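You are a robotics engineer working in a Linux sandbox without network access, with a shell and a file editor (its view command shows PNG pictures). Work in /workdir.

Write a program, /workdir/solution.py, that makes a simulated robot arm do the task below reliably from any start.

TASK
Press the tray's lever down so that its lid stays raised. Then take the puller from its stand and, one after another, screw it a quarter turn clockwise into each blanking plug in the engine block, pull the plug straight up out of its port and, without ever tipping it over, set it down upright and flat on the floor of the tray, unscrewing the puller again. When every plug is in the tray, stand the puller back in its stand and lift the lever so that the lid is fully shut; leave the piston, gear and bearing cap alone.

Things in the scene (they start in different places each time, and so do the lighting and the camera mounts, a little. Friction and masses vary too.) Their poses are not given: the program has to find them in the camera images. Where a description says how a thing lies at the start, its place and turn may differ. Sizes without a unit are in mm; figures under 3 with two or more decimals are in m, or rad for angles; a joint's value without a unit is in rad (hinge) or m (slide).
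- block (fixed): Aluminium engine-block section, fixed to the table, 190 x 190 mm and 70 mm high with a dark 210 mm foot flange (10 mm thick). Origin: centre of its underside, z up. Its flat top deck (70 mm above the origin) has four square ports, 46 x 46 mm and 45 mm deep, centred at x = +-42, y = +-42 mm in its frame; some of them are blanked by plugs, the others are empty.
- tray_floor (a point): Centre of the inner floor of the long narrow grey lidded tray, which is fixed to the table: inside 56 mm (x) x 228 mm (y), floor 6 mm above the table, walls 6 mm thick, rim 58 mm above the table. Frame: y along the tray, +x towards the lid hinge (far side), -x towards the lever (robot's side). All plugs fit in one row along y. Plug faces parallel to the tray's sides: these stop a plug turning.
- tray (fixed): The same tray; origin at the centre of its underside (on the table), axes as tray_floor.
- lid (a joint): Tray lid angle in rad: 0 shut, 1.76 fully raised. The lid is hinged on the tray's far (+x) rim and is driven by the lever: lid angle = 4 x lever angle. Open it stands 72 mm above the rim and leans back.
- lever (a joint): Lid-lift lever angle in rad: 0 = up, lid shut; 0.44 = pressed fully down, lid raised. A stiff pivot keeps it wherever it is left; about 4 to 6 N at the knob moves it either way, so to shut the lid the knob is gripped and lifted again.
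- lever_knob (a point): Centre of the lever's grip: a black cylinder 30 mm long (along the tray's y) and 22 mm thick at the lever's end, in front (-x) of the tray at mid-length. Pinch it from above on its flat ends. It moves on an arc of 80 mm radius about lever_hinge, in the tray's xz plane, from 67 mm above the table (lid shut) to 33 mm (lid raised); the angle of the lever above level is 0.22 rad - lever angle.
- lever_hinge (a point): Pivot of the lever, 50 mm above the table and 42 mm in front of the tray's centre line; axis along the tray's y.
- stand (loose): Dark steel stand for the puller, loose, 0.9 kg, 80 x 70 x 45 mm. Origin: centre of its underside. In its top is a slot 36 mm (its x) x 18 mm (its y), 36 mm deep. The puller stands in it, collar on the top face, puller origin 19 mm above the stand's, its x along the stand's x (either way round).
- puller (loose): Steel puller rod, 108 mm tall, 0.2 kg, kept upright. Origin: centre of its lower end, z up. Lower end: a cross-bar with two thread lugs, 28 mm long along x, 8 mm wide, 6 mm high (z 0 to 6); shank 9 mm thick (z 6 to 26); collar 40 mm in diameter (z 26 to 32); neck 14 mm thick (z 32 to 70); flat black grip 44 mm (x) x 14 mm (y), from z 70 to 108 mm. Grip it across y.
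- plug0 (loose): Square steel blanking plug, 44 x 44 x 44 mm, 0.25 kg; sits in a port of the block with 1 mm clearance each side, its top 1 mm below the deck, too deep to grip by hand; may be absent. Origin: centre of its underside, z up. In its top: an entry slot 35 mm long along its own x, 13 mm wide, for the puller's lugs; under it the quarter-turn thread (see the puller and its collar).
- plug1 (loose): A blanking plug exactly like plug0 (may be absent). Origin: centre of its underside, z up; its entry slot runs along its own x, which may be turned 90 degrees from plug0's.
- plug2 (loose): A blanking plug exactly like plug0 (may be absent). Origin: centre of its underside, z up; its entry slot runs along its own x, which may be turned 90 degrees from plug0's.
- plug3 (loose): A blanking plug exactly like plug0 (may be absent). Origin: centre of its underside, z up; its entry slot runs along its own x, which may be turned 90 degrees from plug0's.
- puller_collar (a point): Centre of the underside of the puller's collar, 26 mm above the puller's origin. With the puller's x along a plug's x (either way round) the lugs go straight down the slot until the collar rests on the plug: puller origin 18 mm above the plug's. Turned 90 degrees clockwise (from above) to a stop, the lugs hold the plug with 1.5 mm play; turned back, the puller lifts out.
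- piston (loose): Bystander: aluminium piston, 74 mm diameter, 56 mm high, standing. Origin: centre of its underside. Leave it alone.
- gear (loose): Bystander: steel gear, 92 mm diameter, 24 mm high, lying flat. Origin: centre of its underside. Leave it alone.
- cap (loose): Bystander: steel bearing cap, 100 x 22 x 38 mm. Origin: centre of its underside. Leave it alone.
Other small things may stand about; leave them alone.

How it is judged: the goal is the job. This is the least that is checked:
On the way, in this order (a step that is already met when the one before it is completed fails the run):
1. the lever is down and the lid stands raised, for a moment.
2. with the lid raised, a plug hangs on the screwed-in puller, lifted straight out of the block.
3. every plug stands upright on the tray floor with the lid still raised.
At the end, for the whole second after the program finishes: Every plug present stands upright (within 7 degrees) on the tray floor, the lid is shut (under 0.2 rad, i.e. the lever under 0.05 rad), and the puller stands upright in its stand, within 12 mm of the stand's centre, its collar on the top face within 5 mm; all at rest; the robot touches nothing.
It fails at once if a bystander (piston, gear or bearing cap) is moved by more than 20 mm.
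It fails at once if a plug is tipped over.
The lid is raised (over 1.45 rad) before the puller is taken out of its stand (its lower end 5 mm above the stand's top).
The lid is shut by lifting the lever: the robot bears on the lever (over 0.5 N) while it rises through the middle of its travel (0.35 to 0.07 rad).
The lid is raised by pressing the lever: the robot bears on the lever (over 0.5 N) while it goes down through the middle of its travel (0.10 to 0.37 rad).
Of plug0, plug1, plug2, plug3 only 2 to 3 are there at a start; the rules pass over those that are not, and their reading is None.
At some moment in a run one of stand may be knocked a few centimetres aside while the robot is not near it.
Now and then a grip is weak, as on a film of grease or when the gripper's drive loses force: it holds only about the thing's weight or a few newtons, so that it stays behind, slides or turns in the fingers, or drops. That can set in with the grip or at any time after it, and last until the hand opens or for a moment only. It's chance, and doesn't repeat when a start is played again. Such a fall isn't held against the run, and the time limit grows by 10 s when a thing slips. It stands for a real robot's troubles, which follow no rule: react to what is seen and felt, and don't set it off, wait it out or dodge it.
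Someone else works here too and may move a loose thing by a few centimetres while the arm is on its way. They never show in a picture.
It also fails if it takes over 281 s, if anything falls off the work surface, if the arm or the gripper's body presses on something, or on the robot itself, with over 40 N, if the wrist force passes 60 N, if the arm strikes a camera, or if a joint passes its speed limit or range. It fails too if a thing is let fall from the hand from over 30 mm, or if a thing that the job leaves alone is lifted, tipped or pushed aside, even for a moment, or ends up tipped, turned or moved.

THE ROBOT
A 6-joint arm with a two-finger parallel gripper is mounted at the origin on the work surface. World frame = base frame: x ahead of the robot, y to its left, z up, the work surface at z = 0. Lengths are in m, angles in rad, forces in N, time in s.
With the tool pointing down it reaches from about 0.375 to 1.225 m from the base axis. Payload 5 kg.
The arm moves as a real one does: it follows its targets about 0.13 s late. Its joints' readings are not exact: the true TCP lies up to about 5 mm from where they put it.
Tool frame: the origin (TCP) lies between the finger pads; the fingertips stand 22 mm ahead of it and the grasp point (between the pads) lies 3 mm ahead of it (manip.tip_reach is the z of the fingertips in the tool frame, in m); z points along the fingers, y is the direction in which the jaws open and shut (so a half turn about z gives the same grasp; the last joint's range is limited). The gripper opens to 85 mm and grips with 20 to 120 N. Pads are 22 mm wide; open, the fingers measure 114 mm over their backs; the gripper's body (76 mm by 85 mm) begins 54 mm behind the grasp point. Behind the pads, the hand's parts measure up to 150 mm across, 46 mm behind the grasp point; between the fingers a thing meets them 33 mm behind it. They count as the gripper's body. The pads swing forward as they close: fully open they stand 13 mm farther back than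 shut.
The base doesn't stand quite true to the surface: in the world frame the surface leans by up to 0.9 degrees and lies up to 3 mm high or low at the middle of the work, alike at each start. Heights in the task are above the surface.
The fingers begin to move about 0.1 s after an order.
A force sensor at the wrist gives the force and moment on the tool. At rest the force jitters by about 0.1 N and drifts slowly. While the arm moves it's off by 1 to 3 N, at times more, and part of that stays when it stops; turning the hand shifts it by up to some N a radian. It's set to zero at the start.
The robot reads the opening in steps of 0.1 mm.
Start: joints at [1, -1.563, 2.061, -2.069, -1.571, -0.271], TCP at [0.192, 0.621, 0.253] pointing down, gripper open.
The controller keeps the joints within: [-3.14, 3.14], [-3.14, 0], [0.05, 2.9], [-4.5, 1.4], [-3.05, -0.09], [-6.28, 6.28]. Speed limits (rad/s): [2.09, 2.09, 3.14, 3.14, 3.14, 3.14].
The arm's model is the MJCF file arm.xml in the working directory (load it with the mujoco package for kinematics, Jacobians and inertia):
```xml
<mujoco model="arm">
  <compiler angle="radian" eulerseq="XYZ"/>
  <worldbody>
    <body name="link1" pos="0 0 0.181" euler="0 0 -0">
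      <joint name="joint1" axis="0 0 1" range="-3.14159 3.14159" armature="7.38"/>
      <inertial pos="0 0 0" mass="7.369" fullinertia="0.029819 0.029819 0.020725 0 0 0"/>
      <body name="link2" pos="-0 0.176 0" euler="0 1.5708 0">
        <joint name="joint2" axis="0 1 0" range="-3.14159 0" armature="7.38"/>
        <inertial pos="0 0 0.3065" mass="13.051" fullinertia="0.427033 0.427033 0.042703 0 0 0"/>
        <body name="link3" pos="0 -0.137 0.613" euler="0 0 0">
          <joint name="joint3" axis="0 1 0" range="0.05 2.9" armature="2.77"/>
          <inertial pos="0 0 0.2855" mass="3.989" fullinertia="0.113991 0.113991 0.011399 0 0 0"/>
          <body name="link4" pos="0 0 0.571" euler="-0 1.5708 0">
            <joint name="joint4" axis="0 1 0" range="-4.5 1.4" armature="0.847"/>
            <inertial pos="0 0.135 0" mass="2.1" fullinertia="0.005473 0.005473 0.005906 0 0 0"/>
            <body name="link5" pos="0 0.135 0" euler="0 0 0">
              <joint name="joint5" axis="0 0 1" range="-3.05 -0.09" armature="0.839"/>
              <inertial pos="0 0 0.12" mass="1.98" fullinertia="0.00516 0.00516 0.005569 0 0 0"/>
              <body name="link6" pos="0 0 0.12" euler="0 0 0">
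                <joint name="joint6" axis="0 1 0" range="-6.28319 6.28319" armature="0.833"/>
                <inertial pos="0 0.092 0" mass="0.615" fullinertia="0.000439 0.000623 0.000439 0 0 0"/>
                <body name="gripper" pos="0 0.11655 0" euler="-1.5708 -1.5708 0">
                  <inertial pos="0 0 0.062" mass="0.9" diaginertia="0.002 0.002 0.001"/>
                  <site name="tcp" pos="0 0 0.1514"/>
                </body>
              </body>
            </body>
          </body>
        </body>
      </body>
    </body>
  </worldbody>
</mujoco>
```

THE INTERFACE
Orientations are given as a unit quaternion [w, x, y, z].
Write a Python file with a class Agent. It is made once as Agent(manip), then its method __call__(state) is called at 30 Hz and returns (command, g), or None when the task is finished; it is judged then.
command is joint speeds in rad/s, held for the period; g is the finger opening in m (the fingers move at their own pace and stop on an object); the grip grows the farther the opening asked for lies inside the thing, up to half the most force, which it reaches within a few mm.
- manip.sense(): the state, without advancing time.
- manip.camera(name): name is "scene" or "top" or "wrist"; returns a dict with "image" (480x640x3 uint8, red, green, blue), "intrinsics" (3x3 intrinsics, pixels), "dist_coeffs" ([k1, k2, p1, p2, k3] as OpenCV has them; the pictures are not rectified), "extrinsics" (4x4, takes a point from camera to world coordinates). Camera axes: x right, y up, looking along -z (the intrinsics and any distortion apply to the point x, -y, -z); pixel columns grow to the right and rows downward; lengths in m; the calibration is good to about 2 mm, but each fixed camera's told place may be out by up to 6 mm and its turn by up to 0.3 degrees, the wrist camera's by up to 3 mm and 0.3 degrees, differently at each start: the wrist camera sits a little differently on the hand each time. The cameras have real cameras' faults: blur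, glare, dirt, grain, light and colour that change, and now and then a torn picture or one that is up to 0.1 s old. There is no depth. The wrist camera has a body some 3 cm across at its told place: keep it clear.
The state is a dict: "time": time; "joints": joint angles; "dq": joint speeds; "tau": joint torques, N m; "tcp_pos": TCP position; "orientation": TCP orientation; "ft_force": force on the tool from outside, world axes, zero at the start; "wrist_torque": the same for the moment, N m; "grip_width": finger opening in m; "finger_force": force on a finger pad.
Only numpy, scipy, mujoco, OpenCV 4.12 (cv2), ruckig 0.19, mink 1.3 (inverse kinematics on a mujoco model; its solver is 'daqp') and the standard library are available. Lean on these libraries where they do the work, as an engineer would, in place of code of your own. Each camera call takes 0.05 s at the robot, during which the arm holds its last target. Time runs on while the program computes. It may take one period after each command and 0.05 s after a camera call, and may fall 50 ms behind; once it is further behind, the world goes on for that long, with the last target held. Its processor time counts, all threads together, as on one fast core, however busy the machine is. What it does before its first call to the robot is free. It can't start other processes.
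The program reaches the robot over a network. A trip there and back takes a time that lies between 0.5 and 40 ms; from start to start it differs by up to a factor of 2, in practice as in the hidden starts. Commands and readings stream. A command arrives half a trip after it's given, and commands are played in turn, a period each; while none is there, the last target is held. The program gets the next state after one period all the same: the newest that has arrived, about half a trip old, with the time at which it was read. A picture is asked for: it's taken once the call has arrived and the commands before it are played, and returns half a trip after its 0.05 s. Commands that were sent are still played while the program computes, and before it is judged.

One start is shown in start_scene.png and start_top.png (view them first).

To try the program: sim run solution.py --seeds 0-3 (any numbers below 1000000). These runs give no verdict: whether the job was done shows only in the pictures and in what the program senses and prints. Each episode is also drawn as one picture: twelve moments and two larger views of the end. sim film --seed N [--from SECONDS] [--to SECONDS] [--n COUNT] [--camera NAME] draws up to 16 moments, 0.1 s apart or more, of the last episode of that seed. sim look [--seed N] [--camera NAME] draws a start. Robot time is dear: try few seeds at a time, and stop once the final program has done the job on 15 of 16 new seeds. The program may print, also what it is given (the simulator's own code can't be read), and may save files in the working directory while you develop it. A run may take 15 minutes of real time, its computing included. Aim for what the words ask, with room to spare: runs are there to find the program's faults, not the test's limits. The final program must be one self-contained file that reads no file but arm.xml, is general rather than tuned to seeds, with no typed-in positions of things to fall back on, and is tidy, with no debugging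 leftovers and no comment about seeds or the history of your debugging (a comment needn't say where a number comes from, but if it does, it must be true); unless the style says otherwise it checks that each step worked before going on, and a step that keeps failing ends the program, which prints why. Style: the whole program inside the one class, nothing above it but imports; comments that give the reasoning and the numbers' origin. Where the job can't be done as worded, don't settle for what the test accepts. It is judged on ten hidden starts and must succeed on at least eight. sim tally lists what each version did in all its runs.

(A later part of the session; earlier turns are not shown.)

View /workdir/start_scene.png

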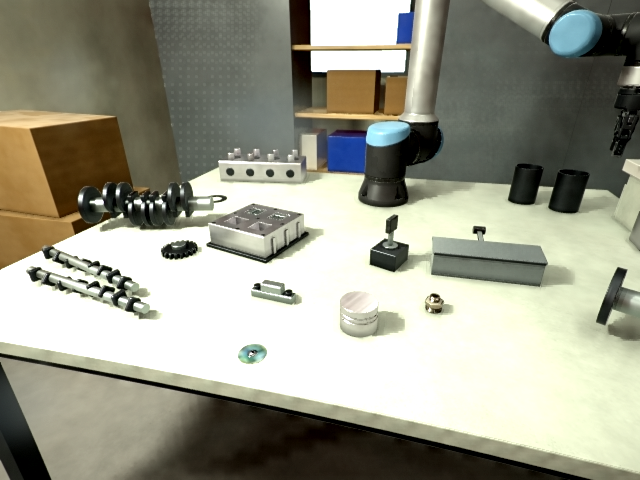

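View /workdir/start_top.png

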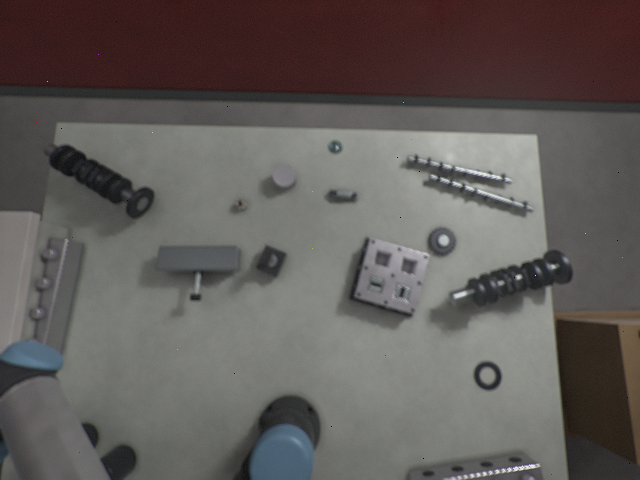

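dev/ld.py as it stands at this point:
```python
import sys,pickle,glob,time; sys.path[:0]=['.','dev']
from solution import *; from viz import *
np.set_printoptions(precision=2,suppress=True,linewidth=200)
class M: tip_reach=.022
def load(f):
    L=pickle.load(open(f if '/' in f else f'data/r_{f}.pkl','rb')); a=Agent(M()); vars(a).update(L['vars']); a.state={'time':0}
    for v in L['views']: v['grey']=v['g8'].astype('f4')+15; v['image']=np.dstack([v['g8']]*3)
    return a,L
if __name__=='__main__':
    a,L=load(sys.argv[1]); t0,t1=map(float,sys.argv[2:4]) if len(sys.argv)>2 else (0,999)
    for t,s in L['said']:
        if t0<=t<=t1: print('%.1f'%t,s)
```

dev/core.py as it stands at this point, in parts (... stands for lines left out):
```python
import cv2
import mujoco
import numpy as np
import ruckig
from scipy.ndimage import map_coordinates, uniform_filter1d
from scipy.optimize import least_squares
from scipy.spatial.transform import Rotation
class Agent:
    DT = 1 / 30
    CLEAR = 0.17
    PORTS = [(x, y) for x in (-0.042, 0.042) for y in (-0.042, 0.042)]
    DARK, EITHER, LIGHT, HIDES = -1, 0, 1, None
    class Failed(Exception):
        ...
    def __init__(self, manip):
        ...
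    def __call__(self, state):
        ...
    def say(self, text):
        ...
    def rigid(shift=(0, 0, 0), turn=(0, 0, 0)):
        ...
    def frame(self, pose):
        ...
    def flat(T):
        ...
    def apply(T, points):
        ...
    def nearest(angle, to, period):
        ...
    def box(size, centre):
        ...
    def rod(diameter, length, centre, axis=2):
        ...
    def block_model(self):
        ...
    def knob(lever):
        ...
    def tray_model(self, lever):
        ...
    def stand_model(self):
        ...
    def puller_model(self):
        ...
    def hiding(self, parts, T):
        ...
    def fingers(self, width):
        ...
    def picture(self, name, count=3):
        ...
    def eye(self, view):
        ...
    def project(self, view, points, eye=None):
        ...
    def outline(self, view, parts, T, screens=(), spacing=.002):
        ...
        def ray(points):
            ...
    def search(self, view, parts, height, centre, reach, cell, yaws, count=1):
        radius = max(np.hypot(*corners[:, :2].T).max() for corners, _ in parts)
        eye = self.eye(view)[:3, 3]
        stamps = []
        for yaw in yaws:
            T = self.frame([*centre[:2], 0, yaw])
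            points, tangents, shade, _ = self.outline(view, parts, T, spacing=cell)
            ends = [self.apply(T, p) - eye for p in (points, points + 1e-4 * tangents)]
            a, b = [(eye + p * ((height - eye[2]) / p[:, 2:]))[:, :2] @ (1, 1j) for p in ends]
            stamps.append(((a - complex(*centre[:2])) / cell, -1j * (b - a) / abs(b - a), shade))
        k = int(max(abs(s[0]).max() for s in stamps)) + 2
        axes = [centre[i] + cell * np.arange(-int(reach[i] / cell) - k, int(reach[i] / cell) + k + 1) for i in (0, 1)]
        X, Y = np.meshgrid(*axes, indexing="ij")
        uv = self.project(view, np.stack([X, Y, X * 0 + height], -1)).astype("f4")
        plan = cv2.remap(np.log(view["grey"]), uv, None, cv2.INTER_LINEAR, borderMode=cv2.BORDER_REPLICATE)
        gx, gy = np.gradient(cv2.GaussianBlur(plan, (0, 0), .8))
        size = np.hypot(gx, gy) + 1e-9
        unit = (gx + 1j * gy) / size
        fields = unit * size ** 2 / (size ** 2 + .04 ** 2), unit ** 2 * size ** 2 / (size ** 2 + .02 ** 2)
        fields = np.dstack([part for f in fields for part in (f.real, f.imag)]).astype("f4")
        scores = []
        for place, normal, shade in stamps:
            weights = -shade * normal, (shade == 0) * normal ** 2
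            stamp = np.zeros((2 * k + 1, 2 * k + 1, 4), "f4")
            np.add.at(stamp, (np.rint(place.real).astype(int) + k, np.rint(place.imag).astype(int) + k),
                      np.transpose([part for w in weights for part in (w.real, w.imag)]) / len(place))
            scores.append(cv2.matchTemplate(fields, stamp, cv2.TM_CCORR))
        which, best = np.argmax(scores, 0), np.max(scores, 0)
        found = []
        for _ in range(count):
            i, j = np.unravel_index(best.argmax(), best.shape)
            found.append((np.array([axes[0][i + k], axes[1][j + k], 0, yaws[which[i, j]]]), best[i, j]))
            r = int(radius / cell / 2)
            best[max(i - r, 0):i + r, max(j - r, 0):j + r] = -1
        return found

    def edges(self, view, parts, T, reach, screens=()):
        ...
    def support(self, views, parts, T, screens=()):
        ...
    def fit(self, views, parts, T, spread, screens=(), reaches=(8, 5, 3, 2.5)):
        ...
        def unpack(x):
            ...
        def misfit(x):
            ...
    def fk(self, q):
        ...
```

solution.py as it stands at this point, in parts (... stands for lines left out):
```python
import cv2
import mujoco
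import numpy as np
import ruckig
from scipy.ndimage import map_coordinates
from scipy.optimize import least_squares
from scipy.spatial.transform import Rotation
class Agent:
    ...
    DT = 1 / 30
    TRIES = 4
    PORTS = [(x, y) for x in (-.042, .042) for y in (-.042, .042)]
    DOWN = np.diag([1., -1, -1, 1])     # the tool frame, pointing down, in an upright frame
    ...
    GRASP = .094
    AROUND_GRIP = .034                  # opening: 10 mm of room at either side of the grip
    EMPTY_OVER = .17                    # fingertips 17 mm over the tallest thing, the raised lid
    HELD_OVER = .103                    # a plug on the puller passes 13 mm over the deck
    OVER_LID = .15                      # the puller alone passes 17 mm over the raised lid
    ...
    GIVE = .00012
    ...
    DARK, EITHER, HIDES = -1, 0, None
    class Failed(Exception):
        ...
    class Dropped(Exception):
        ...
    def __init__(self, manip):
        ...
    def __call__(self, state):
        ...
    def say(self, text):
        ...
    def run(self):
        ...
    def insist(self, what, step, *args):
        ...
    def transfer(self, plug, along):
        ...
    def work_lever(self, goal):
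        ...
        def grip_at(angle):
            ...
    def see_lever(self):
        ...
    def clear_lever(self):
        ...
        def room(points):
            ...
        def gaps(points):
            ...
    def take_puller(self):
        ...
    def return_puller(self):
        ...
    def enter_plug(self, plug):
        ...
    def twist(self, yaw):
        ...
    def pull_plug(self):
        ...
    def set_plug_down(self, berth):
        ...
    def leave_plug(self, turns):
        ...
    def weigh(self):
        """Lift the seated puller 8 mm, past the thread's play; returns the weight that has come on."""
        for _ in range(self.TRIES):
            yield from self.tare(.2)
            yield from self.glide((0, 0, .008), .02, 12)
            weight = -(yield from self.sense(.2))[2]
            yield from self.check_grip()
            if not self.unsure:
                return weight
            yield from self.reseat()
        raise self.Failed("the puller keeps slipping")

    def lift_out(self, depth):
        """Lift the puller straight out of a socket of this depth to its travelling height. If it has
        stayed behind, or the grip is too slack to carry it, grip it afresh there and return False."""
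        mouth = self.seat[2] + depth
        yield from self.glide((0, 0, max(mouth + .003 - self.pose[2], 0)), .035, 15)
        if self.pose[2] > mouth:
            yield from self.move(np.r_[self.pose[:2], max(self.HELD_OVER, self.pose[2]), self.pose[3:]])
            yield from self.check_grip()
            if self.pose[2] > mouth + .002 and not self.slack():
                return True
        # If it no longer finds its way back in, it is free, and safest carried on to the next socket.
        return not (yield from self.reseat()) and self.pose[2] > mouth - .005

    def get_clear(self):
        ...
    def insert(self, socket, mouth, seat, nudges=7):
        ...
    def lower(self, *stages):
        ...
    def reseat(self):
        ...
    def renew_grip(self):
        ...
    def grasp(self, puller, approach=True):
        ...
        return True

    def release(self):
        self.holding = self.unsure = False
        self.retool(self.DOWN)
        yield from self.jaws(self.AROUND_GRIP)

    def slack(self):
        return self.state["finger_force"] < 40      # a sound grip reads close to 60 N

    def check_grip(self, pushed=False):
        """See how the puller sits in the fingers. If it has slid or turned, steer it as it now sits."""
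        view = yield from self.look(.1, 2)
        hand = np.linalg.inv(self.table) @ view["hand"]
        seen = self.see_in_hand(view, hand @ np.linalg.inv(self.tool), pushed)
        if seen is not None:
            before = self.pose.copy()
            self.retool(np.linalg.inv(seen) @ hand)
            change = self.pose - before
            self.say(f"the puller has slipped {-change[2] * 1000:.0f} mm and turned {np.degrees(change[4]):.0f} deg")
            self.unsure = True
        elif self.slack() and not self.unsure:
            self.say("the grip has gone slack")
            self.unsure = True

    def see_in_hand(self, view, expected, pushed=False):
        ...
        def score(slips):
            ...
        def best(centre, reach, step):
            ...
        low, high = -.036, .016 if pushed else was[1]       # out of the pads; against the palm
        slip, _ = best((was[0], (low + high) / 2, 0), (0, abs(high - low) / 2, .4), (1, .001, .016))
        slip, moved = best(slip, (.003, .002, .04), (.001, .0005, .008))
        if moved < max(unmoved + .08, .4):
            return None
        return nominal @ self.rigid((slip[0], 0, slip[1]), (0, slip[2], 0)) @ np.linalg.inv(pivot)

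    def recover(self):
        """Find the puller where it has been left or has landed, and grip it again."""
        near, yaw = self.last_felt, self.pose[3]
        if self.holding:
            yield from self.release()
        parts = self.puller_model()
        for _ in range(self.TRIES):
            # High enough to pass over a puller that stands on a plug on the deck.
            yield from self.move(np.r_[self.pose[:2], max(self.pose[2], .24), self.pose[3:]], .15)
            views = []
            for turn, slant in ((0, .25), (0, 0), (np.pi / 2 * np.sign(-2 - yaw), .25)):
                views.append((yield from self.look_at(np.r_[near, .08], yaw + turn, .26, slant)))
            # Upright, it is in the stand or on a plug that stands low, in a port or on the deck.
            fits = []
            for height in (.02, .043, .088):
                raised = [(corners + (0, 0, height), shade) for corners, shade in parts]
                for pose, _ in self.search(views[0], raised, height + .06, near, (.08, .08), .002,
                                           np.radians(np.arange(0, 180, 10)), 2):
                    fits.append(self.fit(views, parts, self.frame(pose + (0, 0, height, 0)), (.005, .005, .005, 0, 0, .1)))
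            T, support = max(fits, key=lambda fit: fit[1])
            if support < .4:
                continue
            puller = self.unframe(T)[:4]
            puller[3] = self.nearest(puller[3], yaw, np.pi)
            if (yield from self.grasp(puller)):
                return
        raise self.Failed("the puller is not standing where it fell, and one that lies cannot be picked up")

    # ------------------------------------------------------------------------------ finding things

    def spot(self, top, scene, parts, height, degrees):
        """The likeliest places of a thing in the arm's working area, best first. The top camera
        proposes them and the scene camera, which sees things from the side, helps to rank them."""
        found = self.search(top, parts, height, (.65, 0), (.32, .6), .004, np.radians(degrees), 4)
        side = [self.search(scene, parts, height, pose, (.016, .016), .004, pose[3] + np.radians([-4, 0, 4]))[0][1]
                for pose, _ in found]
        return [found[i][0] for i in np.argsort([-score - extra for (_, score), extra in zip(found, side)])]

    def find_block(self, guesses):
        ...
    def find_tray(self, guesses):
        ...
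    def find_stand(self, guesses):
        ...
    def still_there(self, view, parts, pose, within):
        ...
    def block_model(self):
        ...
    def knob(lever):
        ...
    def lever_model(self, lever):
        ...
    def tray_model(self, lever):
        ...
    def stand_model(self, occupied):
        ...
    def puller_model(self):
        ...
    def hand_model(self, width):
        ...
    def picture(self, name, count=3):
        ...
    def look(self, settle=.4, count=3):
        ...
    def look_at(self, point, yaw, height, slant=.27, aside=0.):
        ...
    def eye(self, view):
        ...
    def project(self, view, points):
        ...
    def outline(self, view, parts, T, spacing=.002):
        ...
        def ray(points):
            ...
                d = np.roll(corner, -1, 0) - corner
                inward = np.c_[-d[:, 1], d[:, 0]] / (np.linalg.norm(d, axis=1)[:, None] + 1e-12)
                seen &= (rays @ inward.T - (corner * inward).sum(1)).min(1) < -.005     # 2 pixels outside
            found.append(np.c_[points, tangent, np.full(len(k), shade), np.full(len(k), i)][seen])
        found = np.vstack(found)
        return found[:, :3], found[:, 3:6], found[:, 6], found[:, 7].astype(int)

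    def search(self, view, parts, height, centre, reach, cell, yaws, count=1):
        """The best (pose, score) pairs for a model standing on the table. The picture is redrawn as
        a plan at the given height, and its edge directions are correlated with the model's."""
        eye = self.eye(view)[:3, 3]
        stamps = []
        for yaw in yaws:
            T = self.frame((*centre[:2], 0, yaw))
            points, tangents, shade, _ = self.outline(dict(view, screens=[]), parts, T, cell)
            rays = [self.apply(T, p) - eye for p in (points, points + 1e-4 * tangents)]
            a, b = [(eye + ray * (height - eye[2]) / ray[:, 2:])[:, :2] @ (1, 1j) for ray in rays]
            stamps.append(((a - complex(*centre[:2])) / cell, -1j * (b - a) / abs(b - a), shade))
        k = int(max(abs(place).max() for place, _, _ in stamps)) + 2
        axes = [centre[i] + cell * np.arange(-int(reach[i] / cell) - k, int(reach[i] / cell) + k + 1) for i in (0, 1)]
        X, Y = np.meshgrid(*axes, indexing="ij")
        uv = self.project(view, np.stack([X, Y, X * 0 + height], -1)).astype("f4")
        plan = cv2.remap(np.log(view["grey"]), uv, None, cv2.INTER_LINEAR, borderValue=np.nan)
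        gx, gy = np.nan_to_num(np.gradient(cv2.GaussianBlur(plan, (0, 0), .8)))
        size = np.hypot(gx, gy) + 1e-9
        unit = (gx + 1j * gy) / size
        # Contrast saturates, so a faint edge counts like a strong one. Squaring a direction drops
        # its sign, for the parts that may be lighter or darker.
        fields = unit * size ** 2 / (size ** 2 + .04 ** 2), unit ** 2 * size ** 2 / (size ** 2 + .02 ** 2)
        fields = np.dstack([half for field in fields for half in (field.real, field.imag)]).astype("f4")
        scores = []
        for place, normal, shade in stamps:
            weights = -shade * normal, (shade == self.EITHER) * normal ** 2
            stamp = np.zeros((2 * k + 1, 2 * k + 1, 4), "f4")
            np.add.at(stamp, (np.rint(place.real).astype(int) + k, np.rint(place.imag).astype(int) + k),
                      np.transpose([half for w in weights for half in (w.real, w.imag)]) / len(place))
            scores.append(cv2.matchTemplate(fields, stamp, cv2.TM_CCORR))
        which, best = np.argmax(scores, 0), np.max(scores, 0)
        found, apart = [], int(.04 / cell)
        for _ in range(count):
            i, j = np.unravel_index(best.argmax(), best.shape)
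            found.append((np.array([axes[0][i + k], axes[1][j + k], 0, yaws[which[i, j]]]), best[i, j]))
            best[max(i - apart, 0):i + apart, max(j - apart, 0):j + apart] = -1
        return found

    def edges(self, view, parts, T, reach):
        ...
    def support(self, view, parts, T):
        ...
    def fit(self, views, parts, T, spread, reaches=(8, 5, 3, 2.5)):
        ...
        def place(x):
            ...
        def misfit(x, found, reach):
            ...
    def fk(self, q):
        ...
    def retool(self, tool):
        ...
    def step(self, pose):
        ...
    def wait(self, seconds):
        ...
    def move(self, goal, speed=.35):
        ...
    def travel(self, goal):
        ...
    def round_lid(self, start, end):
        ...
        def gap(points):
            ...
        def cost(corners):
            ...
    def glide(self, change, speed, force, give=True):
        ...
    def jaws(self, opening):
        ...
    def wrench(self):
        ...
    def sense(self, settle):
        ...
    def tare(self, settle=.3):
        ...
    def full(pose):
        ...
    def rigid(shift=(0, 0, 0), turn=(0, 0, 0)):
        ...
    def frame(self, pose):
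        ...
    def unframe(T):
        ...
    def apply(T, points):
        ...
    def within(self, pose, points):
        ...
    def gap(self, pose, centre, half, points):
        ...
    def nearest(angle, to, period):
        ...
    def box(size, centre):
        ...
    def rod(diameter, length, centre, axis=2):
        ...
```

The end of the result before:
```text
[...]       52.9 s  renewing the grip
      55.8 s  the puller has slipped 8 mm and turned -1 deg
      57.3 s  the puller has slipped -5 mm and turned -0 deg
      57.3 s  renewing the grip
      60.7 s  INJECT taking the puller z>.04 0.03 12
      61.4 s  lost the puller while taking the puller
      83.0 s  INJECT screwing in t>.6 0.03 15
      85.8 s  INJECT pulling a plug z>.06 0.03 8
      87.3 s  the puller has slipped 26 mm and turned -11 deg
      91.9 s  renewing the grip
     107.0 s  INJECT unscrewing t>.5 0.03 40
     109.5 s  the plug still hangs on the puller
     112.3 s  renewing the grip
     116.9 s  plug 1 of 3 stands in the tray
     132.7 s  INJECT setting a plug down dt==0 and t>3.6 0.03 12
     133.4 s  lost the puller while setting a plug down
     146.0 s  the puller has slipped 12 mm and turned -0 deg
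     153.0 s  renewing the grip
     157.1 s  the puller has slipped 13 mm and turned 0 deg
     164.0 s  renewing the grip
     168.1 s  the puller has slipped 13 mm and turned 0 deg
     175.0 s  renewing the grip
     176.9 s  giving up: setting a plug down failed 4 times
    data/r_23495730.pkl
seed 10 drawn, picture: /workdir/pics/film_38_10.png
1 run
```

```bash
cd /workdir; python dev/ld.py 23495730 128 180 | grep -v "hand v"; python dev/ld.py 23594913 84 135 | grep -v " 0\.[012].$"; python -c "
import sys; sys.path.insert(0,'dev'); from ld import *
a,L=load('23495730'); plot(L['trace0'],[(48,63),(131,162)],'m0.png')
V=[v for v in L['views'] if 128<v['time']<160]
a,L=load('23594913'); tr=L['trace0']; F=np.linalg.norm(tr[:,8:11],axis=1); print(tr[F>30,0]); V+=[v for v in L['views'] if 113<v['time']<125]
ims=[cv2.putText(v['image'].copy(),'%.1f'%v['time'],(130,40),0,1.2,(0,0,255),2)[:,120:520] for v in V]; sheet([cv2.resize(i,None,fx=.8,fy=.8) for i in ims],6)"
```

View /workdir/m.png

View /workdir/m0.png

```text
132.7 INJECT setting a plug down dt==0 and t>3.6 0.03 12
133.4 lost the puller while setting a plug down
139.0    # fit recover v[46, 47, 48] [530.38 299.01  22.58] [8.12 0.   0.  ] 0.43
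139.0    # fit recover v[46, 47, 48] [518.9  379.24  19.08] [72.97  0.    0.  ] 0.21
139.0    # fit recover v[46, 47, 48] [519.05 374.45  51.76] [84.45  0.    0.  ] 0.27
139.0    # fit recover v[46, 47, 48] [527.92 298.64  36.25] [5.95 0.   0.  ] 0.45
139.0    # fit recover v[46, 47, 48] [509.78 367.02  90.19] [3.27 0.   0.  ] 0.08
139.0    # fit recover v[46, 47, 48] [603.94 239.53  88.75] [38.9  0.   0. ] 0.01
141.4    # fit still_there v[49] [526.23 297.11  36.25] [-170.61    0.      0.  ] 0.45
146.0 the puller has slipped 12 mm and turned -0 deg
153.0 renewing the grip
157.1 the puller has slipped 13 mm and turned 0 deg
164.0 renewing the grip
168.1 the puller has slipped 13 mm and turned 0 deg
175.0 renewing the grip
176.9 giving up: setting a plug down failed 4 times
84.3    # hand v27 False ff=58
87.3    # hand v28 False ff=58
89.2    # hand v29 False ff=58
89.3 INJECT setting a plug down t>.05 0.03 8
89.9 lost the puller while setting a plug down
95.6    # fit recover v[30, 31, 32] [ 509.58 -240.86   36.35] [167.53   0.     0.  ] 0.33
95.6    # fit recover v[30, 31, 32] [ 507.94 -240.54   41.84] [167.3   0.    0. ] 0.74
98.6    # fit still_there v[33] [ 508.21 -241.44   41.84] [166.81   0.     0.  ] 0.78
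103.2    # hand v34 False ff=59
105.2    # hand v35 False ff=59
110.9    # touch at [607.83 215.78  22.81] v=0.005 F=[-2.4  -0.96 11.59]
111.7    # hand v36 False ff=59
114.6    # hand v37 False ff=59
115.2 INJECT leaving a plug z>.045 0.03 12
116.3    # hand v38 True ff=59
116.3 the puller has slipped 37 mm and turned 0 deg
116.3 plug 1 of 2 stands in the tray
119.7    # hand v39 False ff=59
120.5 INJECT entering a plug z<.095 and db==0 0.0143 3
120.7 lost the puller while entering a plug
126.0    # fit recover v[40, 41, 42] [ 591.46 -246.48   34.5 ] [174.78   0.     0.  ] 0.33
126.0    # fit recover v[40, 41, 42] [ 589.82 -246.35   41.62] [174.71   0.     0.  ] 0.75
128.7    # fit still_there v[43] [ 590.2  -247.11   41.62] [174.48   0.     0.  ] 0.75
133.3    # hand v44 False ff=58
133.5    # hand v45 False ff=58
[168.04 168.07 168.11 168.14 168.18 168.21 168.24 193.85]
```

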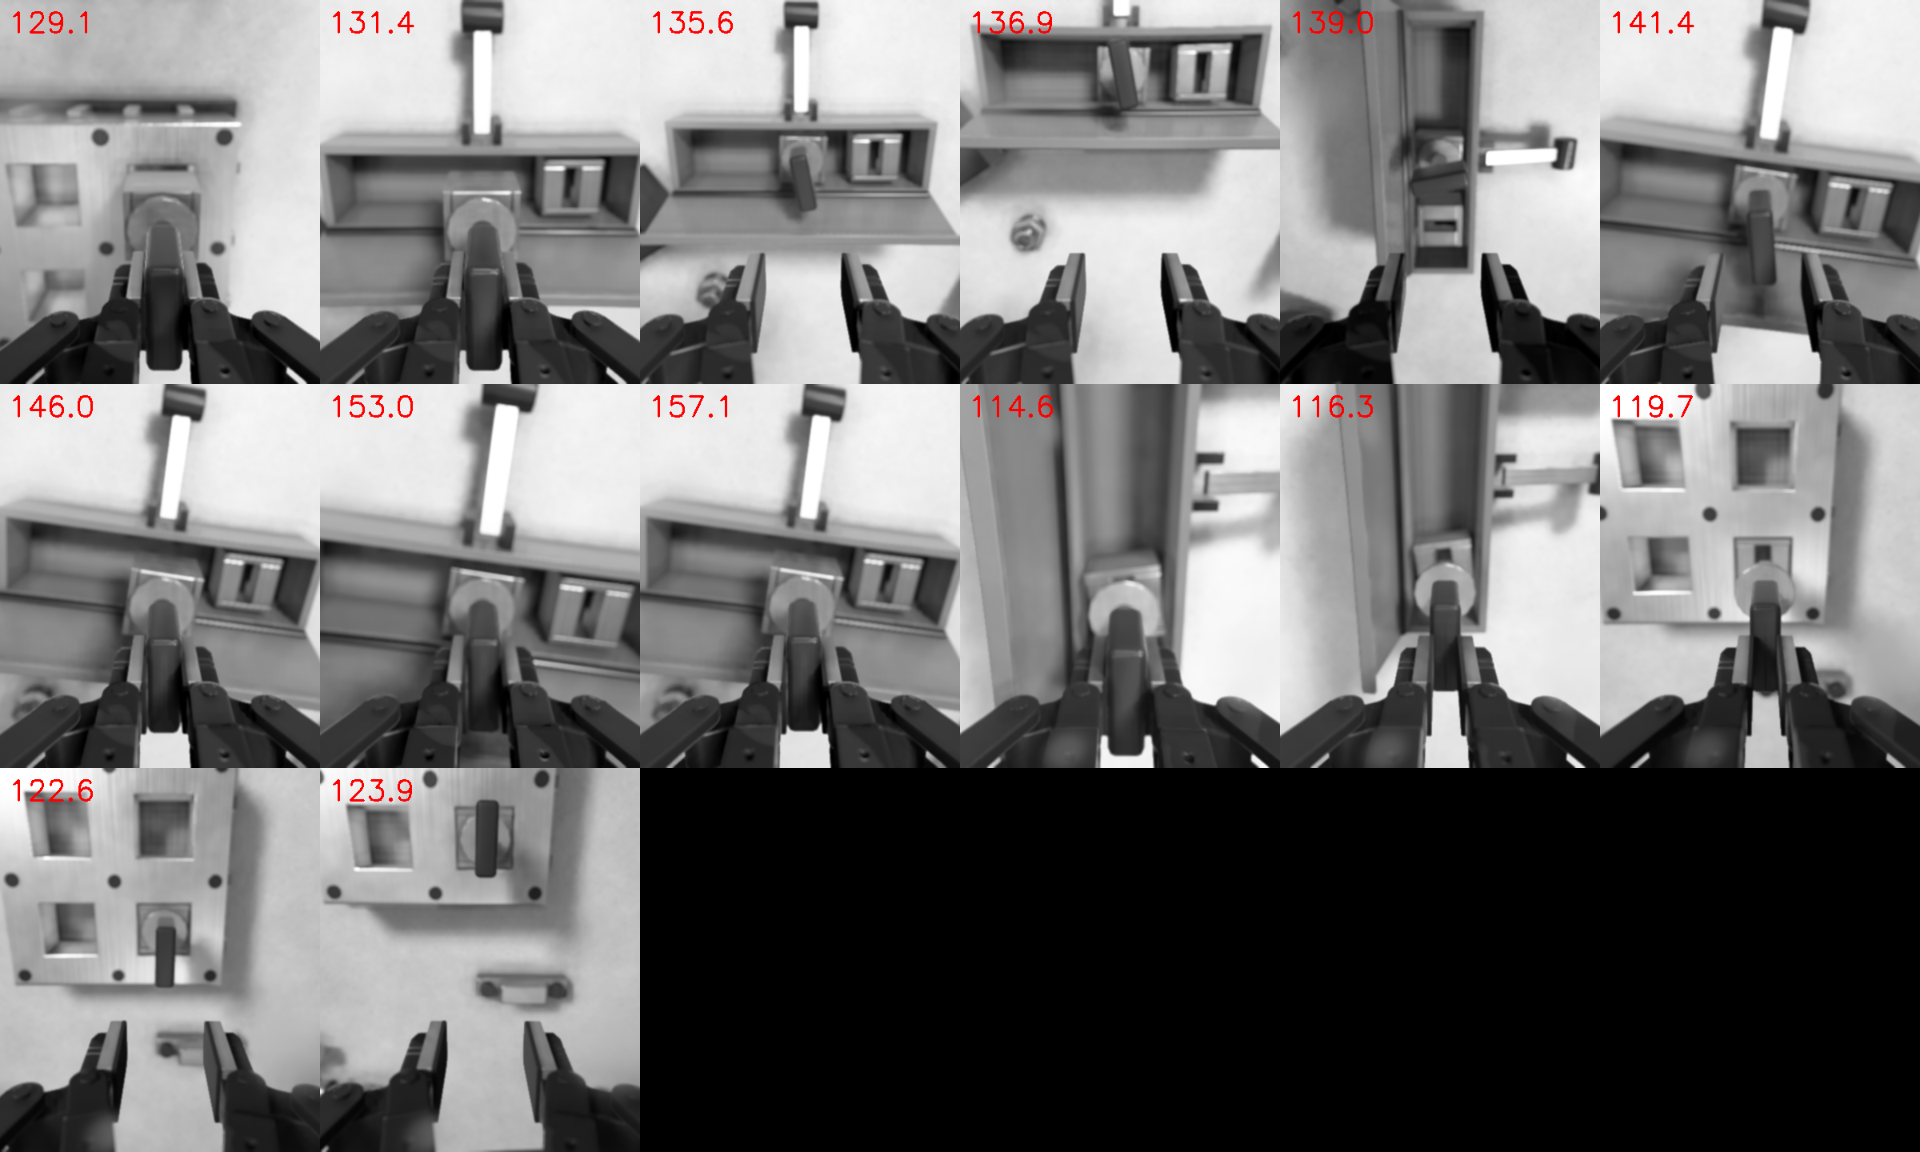

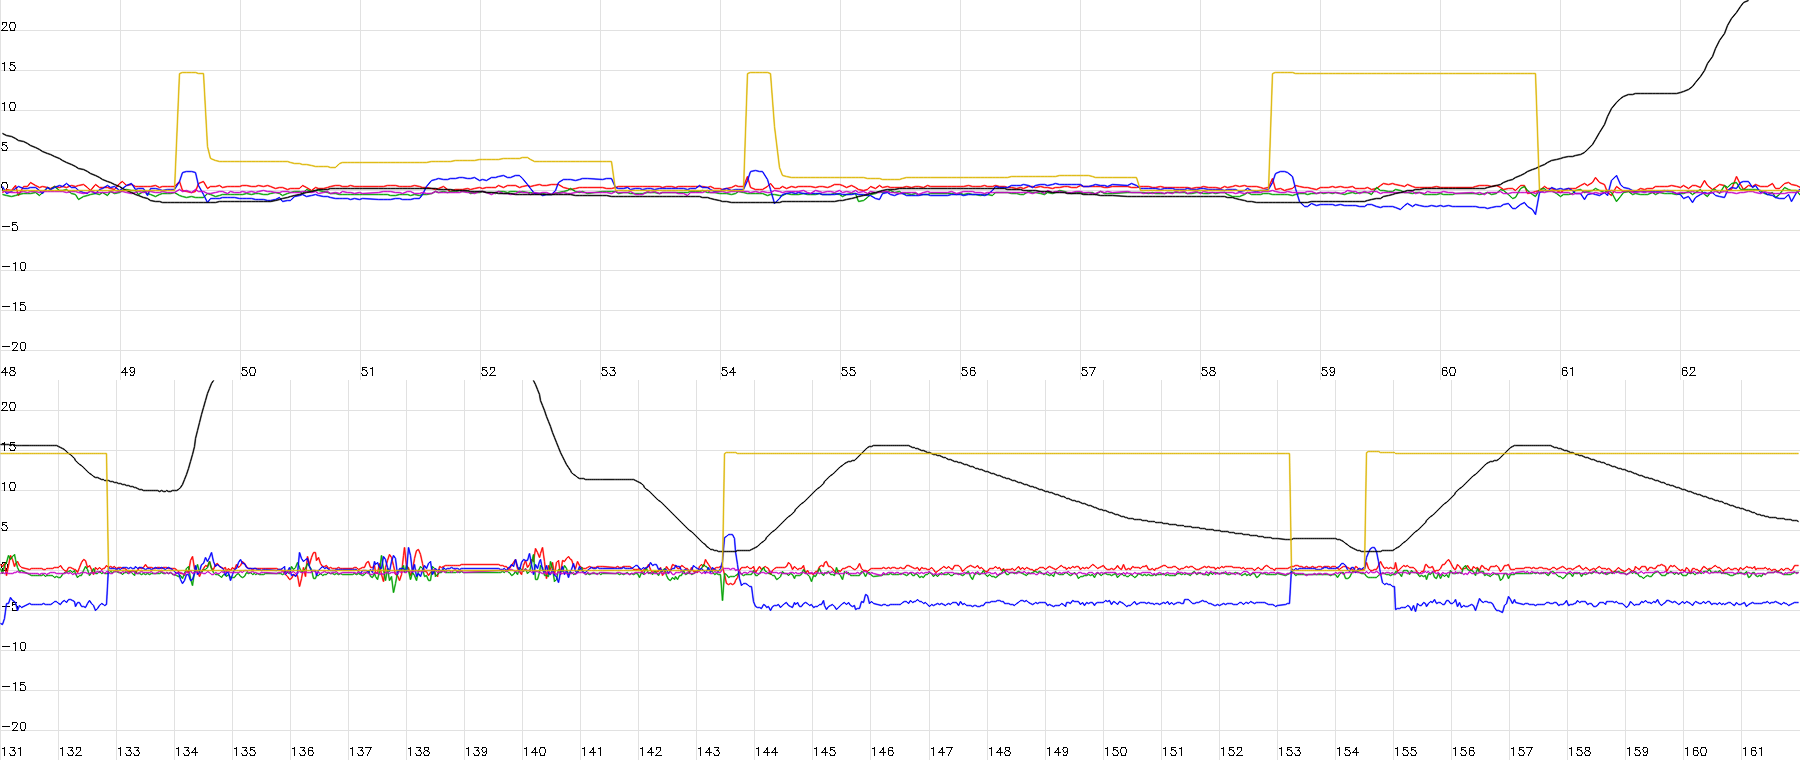

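```bash
cd /workdir; python - <<'E'
exec(open('dev/ed.py').read())
rep("TRIES = 4","TRIES = 5")
rep("""If it has
        stayed behind, or the grip is too slack to carry it, grip it afresh there and return False.\"\"\"""","""If the
        grip has slipped or gone slack, put it back, grip it afresh and return False.\"\"\"""")
rep("""            if self.pose[2] > mouth + .002 and not self.slack():
                return True
""","""            if not self.unsure:
                return True
            if self.pose[2] > mouth + .005:
                yield from self.move(np.r_[self.seat[:2], self.pose[2:4]])
""")
rep("""    def slack(self):
        return self.state["finger_force"] < 40      # a sound grip reads close to 60 N

""","")
rep("elif self.slack() and not self.unsure:","elif self.state[\"finger_force\"] < 40 and not self.unsure:       # a sound grip reads close to 60 N")
between("            # Upright, it is in the stand","            puller[3] = self.nearest(puller[3], yaw, np.pi)",'''            fits = []
            for height in (.02, .043, .088):
                raised = [(corners + (0, 0, height), shade) for corners, shade in parts]
                for pose, _ in self.search(views[0], raised, height + .06, near, (.09, .09), .002,
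                                           np.radians(np.arange(0, 180, 10)), 3):
                    pose[2] = self.standing_height(pose[:3])
                    if abs(pose[2] - height) < .01:
                        fits.append(self.fit(views, parts, self.frame(pose), (.005, .005, 0, 0, 0, .1)))
            T, support = max(fits, key=lambda fit: fit[1], default=(None, 0))
            if support < .33:
                continue
            puller = self.unframe(T)[:4]
''')
rep("""    # ------------------------------------------------------------------------------ finding""",'''    def standing_height(self, point):
        """How high the origin of an upright puller is here: in the stand, or else in a plug."""
        if self.gap(self.block, (0, 0), (.095, .095), point) == 0:
            in_port = min(self.gap(self.block, port, (.005, .005), point) for port in self.PORTS) == 0
            return self.block[2] + (.025 if in_port else .07) + .018
        if self.gap(self.tray, (0, 0), (.028, .114), point) == 0:
            return self.tray[2] + .006 + .018
        return self.stand[2] + (.018 if self.loaded else .019)

    # ------------------------------------------------------------------------------ finding''')
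rep('"the puller is not standing where it fell, and one that lies cannot be picked up"','"the puller is not seen standing where it fell, and this program cannot pick up one that lies"')
save()
E
sed -i '/^Inj = Agent/,$d' dev/h2.py
mk(){ (cat solution.py dev/log.py; echo "PLAN=$2"; cat dev/h2.py) > dev/$1.py; }
mk i1 "[('pulling a plug',1,'z>.1',.0142,2),('setting a plug down',1,'dt==0 and z<.07',.03,12),('leaving a plug',1,'z>.045',.03,12),('setting a plug down',2,'t>.25',.03,12)]"
sim run dev/i1.py --seeds 11,15 || sim run dev/i1.py --seeds 11; python -c "
import sys; sys.path.insert(0,'dev'); from ld import *
a,L=load('23594913'); tr=L['trace0']; print(tr[(tr[:,0]>193.7)&(tr[:,0]<194.1)][:,[0,8,9,10,14,15]])"
```

```text
seed 11: ran (135.37 s, 5.42 s of it while the program computed)
  peaks (forces smoothed over 0.04 s; joint_speed as a share of its limit): {'wrist_N': 25.61, 'joint_speed': 0.67}; upsets: ['stand knocked at 30.2 s']
  printed:
      12.7 s  the block holds 2 plugs
      32.0 s  the lid is raised
      55.4 s  INJECT pulling a plug z>.1 0.0142 2
      55.7 s  the puller has slipped 14 mm and turned -0 deg
      61.7 s  renewing the grip
      72.0 s  INJECT setting a plug down dt==0 and z<.07 0.03 12
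      73.5 s  the puller has slipped 38 mm and turned -3 deg
      73.5 s  renewing the grip
      79.5 s  INJECT leaving a plug z>.045 0.03 12
      80.6 s  the puller has slipped 36 mm and turned -9 deg
      84.6 s  the puller has slipped 1 mm and turned 7 deg
      84.6 s  plug 1 of 2 stands in the tray
      95.4 s  renewing the grip
     103.1 s  INJECT setting a plug down t>.25 0.03 12
     103.8 s  lost the puller while setting a plug down
     133.5 s  giving up: the puller is not seen standing where it fell, and this program cannot pick up one that lies
    data/r_24013837.pkl
seed 15: ran (132.5 s, 6.77 s of it while the program computed)
  peaks (forces smoothed over 0.04 s; joint_speed as a share of its limit): {'wrist_N': 25.33, 'joint_speed': 0.66}; upsets: ['stand knocked at 31.6 s']
  printed:
      12.6 s  the block holds 2 plugs
      31.5 s  the lid is raised
      54.5 s  INJECT pulling a plug z>.1 0.0142 2
      54.8 s  the puller has slipped 15 mm and turned -0 deg
      61.0 s  renewing the grip
      64.3 s  the puller has slipped 5 mm and turned -0 deg
      66.2 s  renewing the grip
      76.1 s  INJECT setting a plug down dt==0 and z<.07 0.03 12
      76.8 s  lost the puller while setting a plug down
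     100.4 s  INJECT leaving a plug z>.045 0.03 12
     101.1 s  lost the puller while leaving a plug
     130.6 s  giving up: the puller is not seen standing where it fell, and this program cannot pick up one that lies
    data/r_23982902.pkl
seed 11 drawn, picture: /workdir/pics/film_40_11.png
seed 15 drawn, picture: /workdir/pics/film_40_15.png
2 run
[[193.72  -0.06   0.66  -0.19   0.05   0.  ]
 [193.75  -0.24   0.71  -0.22   0.04   0.  ]
 [193.78  -0.18   0.69  -0.35   0.04   0.  ]
 [193.82  -3.01  -6.65   5.75   0.03   5.23]
 [193.85 -12.86 -19.05  20.98   0.03  47.62]
 [193.88 -11.09 -16.12  17.17   0.03  51.14]
 [193.92 -10.2  -16.09  15.84   0.03  51.18]
 [193.95 -10.   -15.95  15.4    0.03  51.16]
 [193.98  -9.9  -15.79  15.16   0.03  51.14]
 [194.02  -9.08 -15.52  13.82   0.03  51.08]
 [194.05  -6.77 -15.1    9.83   0.03  50.91]
 [194.08  -2.54 -14.89   1.42   0.03  50.58]]
```

```bash
cd /workdir; python dev/ld.py 24013837 103 112; python dev/ld.py 23982902 100 110; python -c "
import sys; sys.path.insert(0,'dev'); from ld import *
a,L=load('24013837'); V=[v for v in L['views'] if 103.5<v['time']<110][:3]
a,L=load('23982902');  V+=[v for v in L['views'] if 101<v['time']<108][:3]
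sheet([v['image'] for v in V],3)"
```

View /workdir/m.png

```text
103.1 INJECT setting a plug down t>.25 0.03 12
103.8 lost the puller while setting a plug down
109.8    # fit recover v[34, 35, 36] [ 493.17 -451.34   88.  ] [59.72  0.    0.  ] 0.04
109.8    # fit recover v[34, 35, 36] [ 565.55 -347.62   88.  ] [22.37  0.    0.  ] 0.10
109.8    # fit recover v[34, 35, 36] [ 523.65 -324.59   88.  ] [41.1  0.   0. ] 0.16
100.4 INJECT leaving a plug z>.045 0.03 12
101.1 lost the puller while leaving a plug
106.6    # fit recover v[36, 37, 38] [553.45 434.31  21.45] [7.74 0.   0.  ] 0.17
106.6    # fit recover v[36, 37, 38] [492.17 369.53  17.29] [140.52   0.     0.  ] 0.00
106.6    # fit recover v[36, 37, 38] [627.92 490.33  17.29] [127.94   0.     0.  ] 0.10
```

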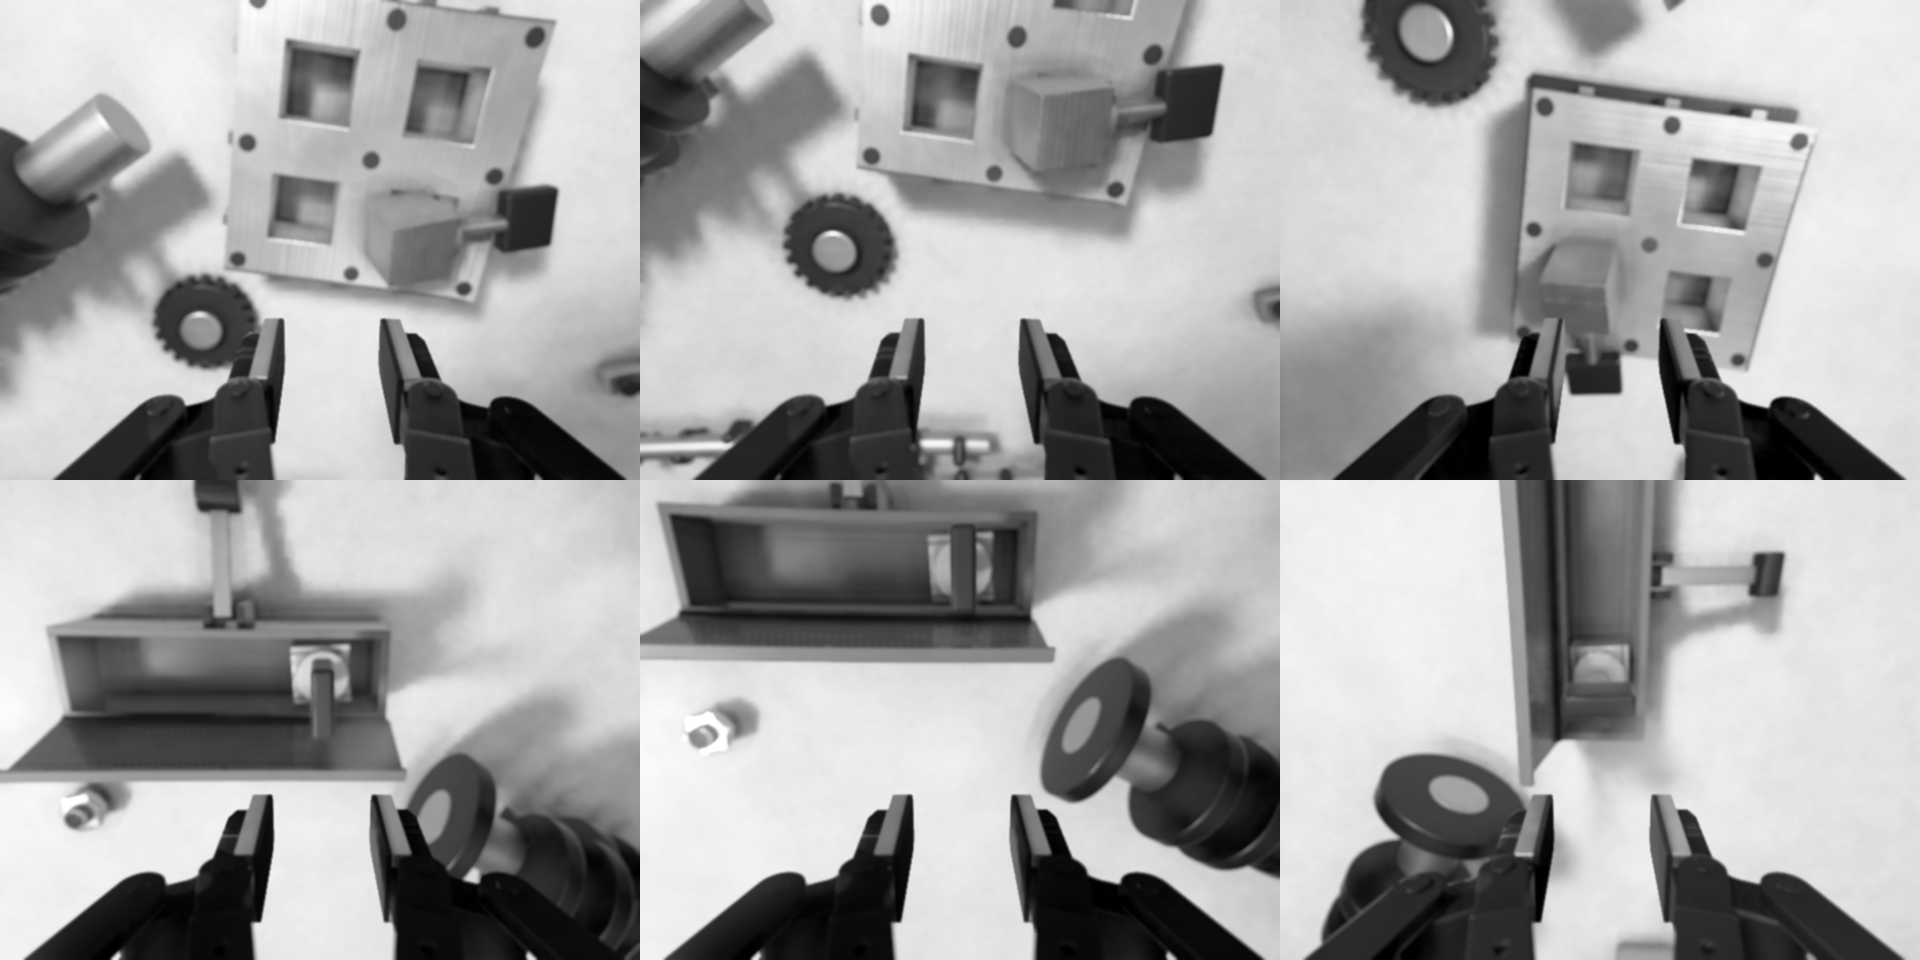

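```bash
cd /workdir; python - <<'E'
exec(open('dev/ed.py').read())
between("    def recover(","    def standing_height(",'''    def recover(self):
        """Find the puller where it has been left or has landed, and grip it again."""
        near, yaw = self.last_felt, self.pose[3]
        if self.holding:
            yield from self.release()
        for _ in range(3):
            # High enough to pass over a puller that stands on a plug on the deck.
            yield from self.move(np.r_[self.pose[:2], max(self.pose[2], .24), self.pose[3:]], .15)
            views = []
            for turn, slant in ((0, .25), (0, 0), (np.pi / 2 * np.sign(-2.8 - yaw), .25)):
                views.append((yield from self.look_at(np.r_[near, .08], yaw + turn, .26, slant)))
            puller = self.see_standing(views, near, yaw)
            if puller is not None and (yield from self.grasp(puller)):
                return
        raise self.Failed("the puller is not standing where it fell, and this program cannot pick up one that lies")

    def see_standing(self, views, near, yaw):
        """The upright puller's pose, back in its last seat or anywhere within 9 cm of near, or None."""
        parts = self.puller_model()
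        guesses = [np.r_[self.seat, yaw]]
        for height in (.02, .043, .088):        # low down, in a port, on the deck
            raised = [(corners + (0, 0, height), shade) for corners, shade in parts]
            for view in views[:2]:
                for pose, _ in self.search(view, raised, height + .06, near, (.09, .09), .002,
                                           np.radians(np.arange(0, 180, 10)), 4, .012):
                    pose[2] = self.standing_height(pose[:3])
                    if abs(pose[2] - height) < .01:
                        guesses.append(pose)
        T, support = max((self.fit(views, parts, self.frame(pose), (.005, .005, 0, 0, 0, .1)) for pose in guesses),
                         key=lambda fit: fit[1])
        pose = self.unframe(T)
        return np.r_[pose[:3], self.nearest(pose[3], yaw, np.pi)] if support > .33 else None

''')
rep("yaws, count=1):","yaws, count=1, apart=.04):")
rep("found, apart = [], int(.04 / cell)","found, r = [], int(apart / cell)")
rep("best[max(i - apart, 0):i + apart, max(j - apart, 0):j + apart] = -1","best[max(i - r, 0):i + r, max(j - r, 0):j + r] = -1")
rep("""        \"\"\"The best (pose, score) pairs for a model standing on the table. The picture is redrawn as
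        a plan at the given height, and its edge directions are correlated with the model's.\"\"\"""","""        \"\"\"The best (pose, score) pairs, some way apart, for a model standing on the table. The picture
        is redrawn as a plan at the given height, and its edge directions are correlated with the model's.\"\"\"""")
save()
E
cat > dev/t8.py <<'E'
from ld import *
for f in sorted(glob.glob('data/r_*')):
    a,L=load(f); seen=set()
    for ft in L['fits']:
        if ft[1]=='recover' and tuple(ft[2]) not in seen:
            seen.add(tuple(ft[2])); V=[L['views'][i] for i in ft[2]]
            if len(seen)>1 and ft[0]-last<12: last=ft[0]; continue
            last=ft[0]; near=a.eye(V[1])[:2,3]; a.seat=np.array([0.,0,0]); out=[]
            fit=a.fit; a.fit=lambda *x: (out.append(fit(*x)),out[-1])[1]
            t=time.time(); p=a.see_standing(V,near,V[0]['pose'][3]); del a.fit
            print(f,round(ft[0]),None if p is None else p*1e3,np.sort([o[1] for o in out])[::-1][:6],'%.1f'%(time.time()-t))
E
python dev/t8.py
```

```text
data/r_21661335.pkl 48 None [0.22 0.21 0.19 0.17 0.17 0.17] 4.0
data/r_22800620.pkl 60 None [0.23 0.19 0.11 0.11 0.1  0.  ] 4.0
data/r_23495730.pkl 67 [  594.82   120.17    15.4  -2537.4 ] [0.74 0.74 0.3  0.26 0.25 0.16] 3.3
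data/r_23495730.pkl 139 [  530.42   299.02    23.36 -2999.83] [0.46 0.3  0.28 0.24 0.23 0.19] 3.5
data/r_23594913.pkl 96 [  507.89  -240.67    43.   -3358.64] [0.74 0.74 0.26 0.22 0.2  0.1 ] 4.2
data/r_23594913.pkl 126 [  589.7   -246.43    43.   -3233.82] [0.76 0.76 0.16 0.14 0.12 0.09] 3.8
data/r_23982902.pkl 82 [  567.27   410.46    21.45 -4791.2 ] [0.41 0.41 0.23 0.23 0.23 0.22] 3.6
data/r_23982902.pkl 107 [  566.87   404.41    21.45 -3132.97] [0.56 0.55 0.18 0.17 0.15 0.15] 4.7
data/r_24013837.pkl 110 None [0.24 0.14 0.11 0.11 0.1  0.1 ] 4.5
```

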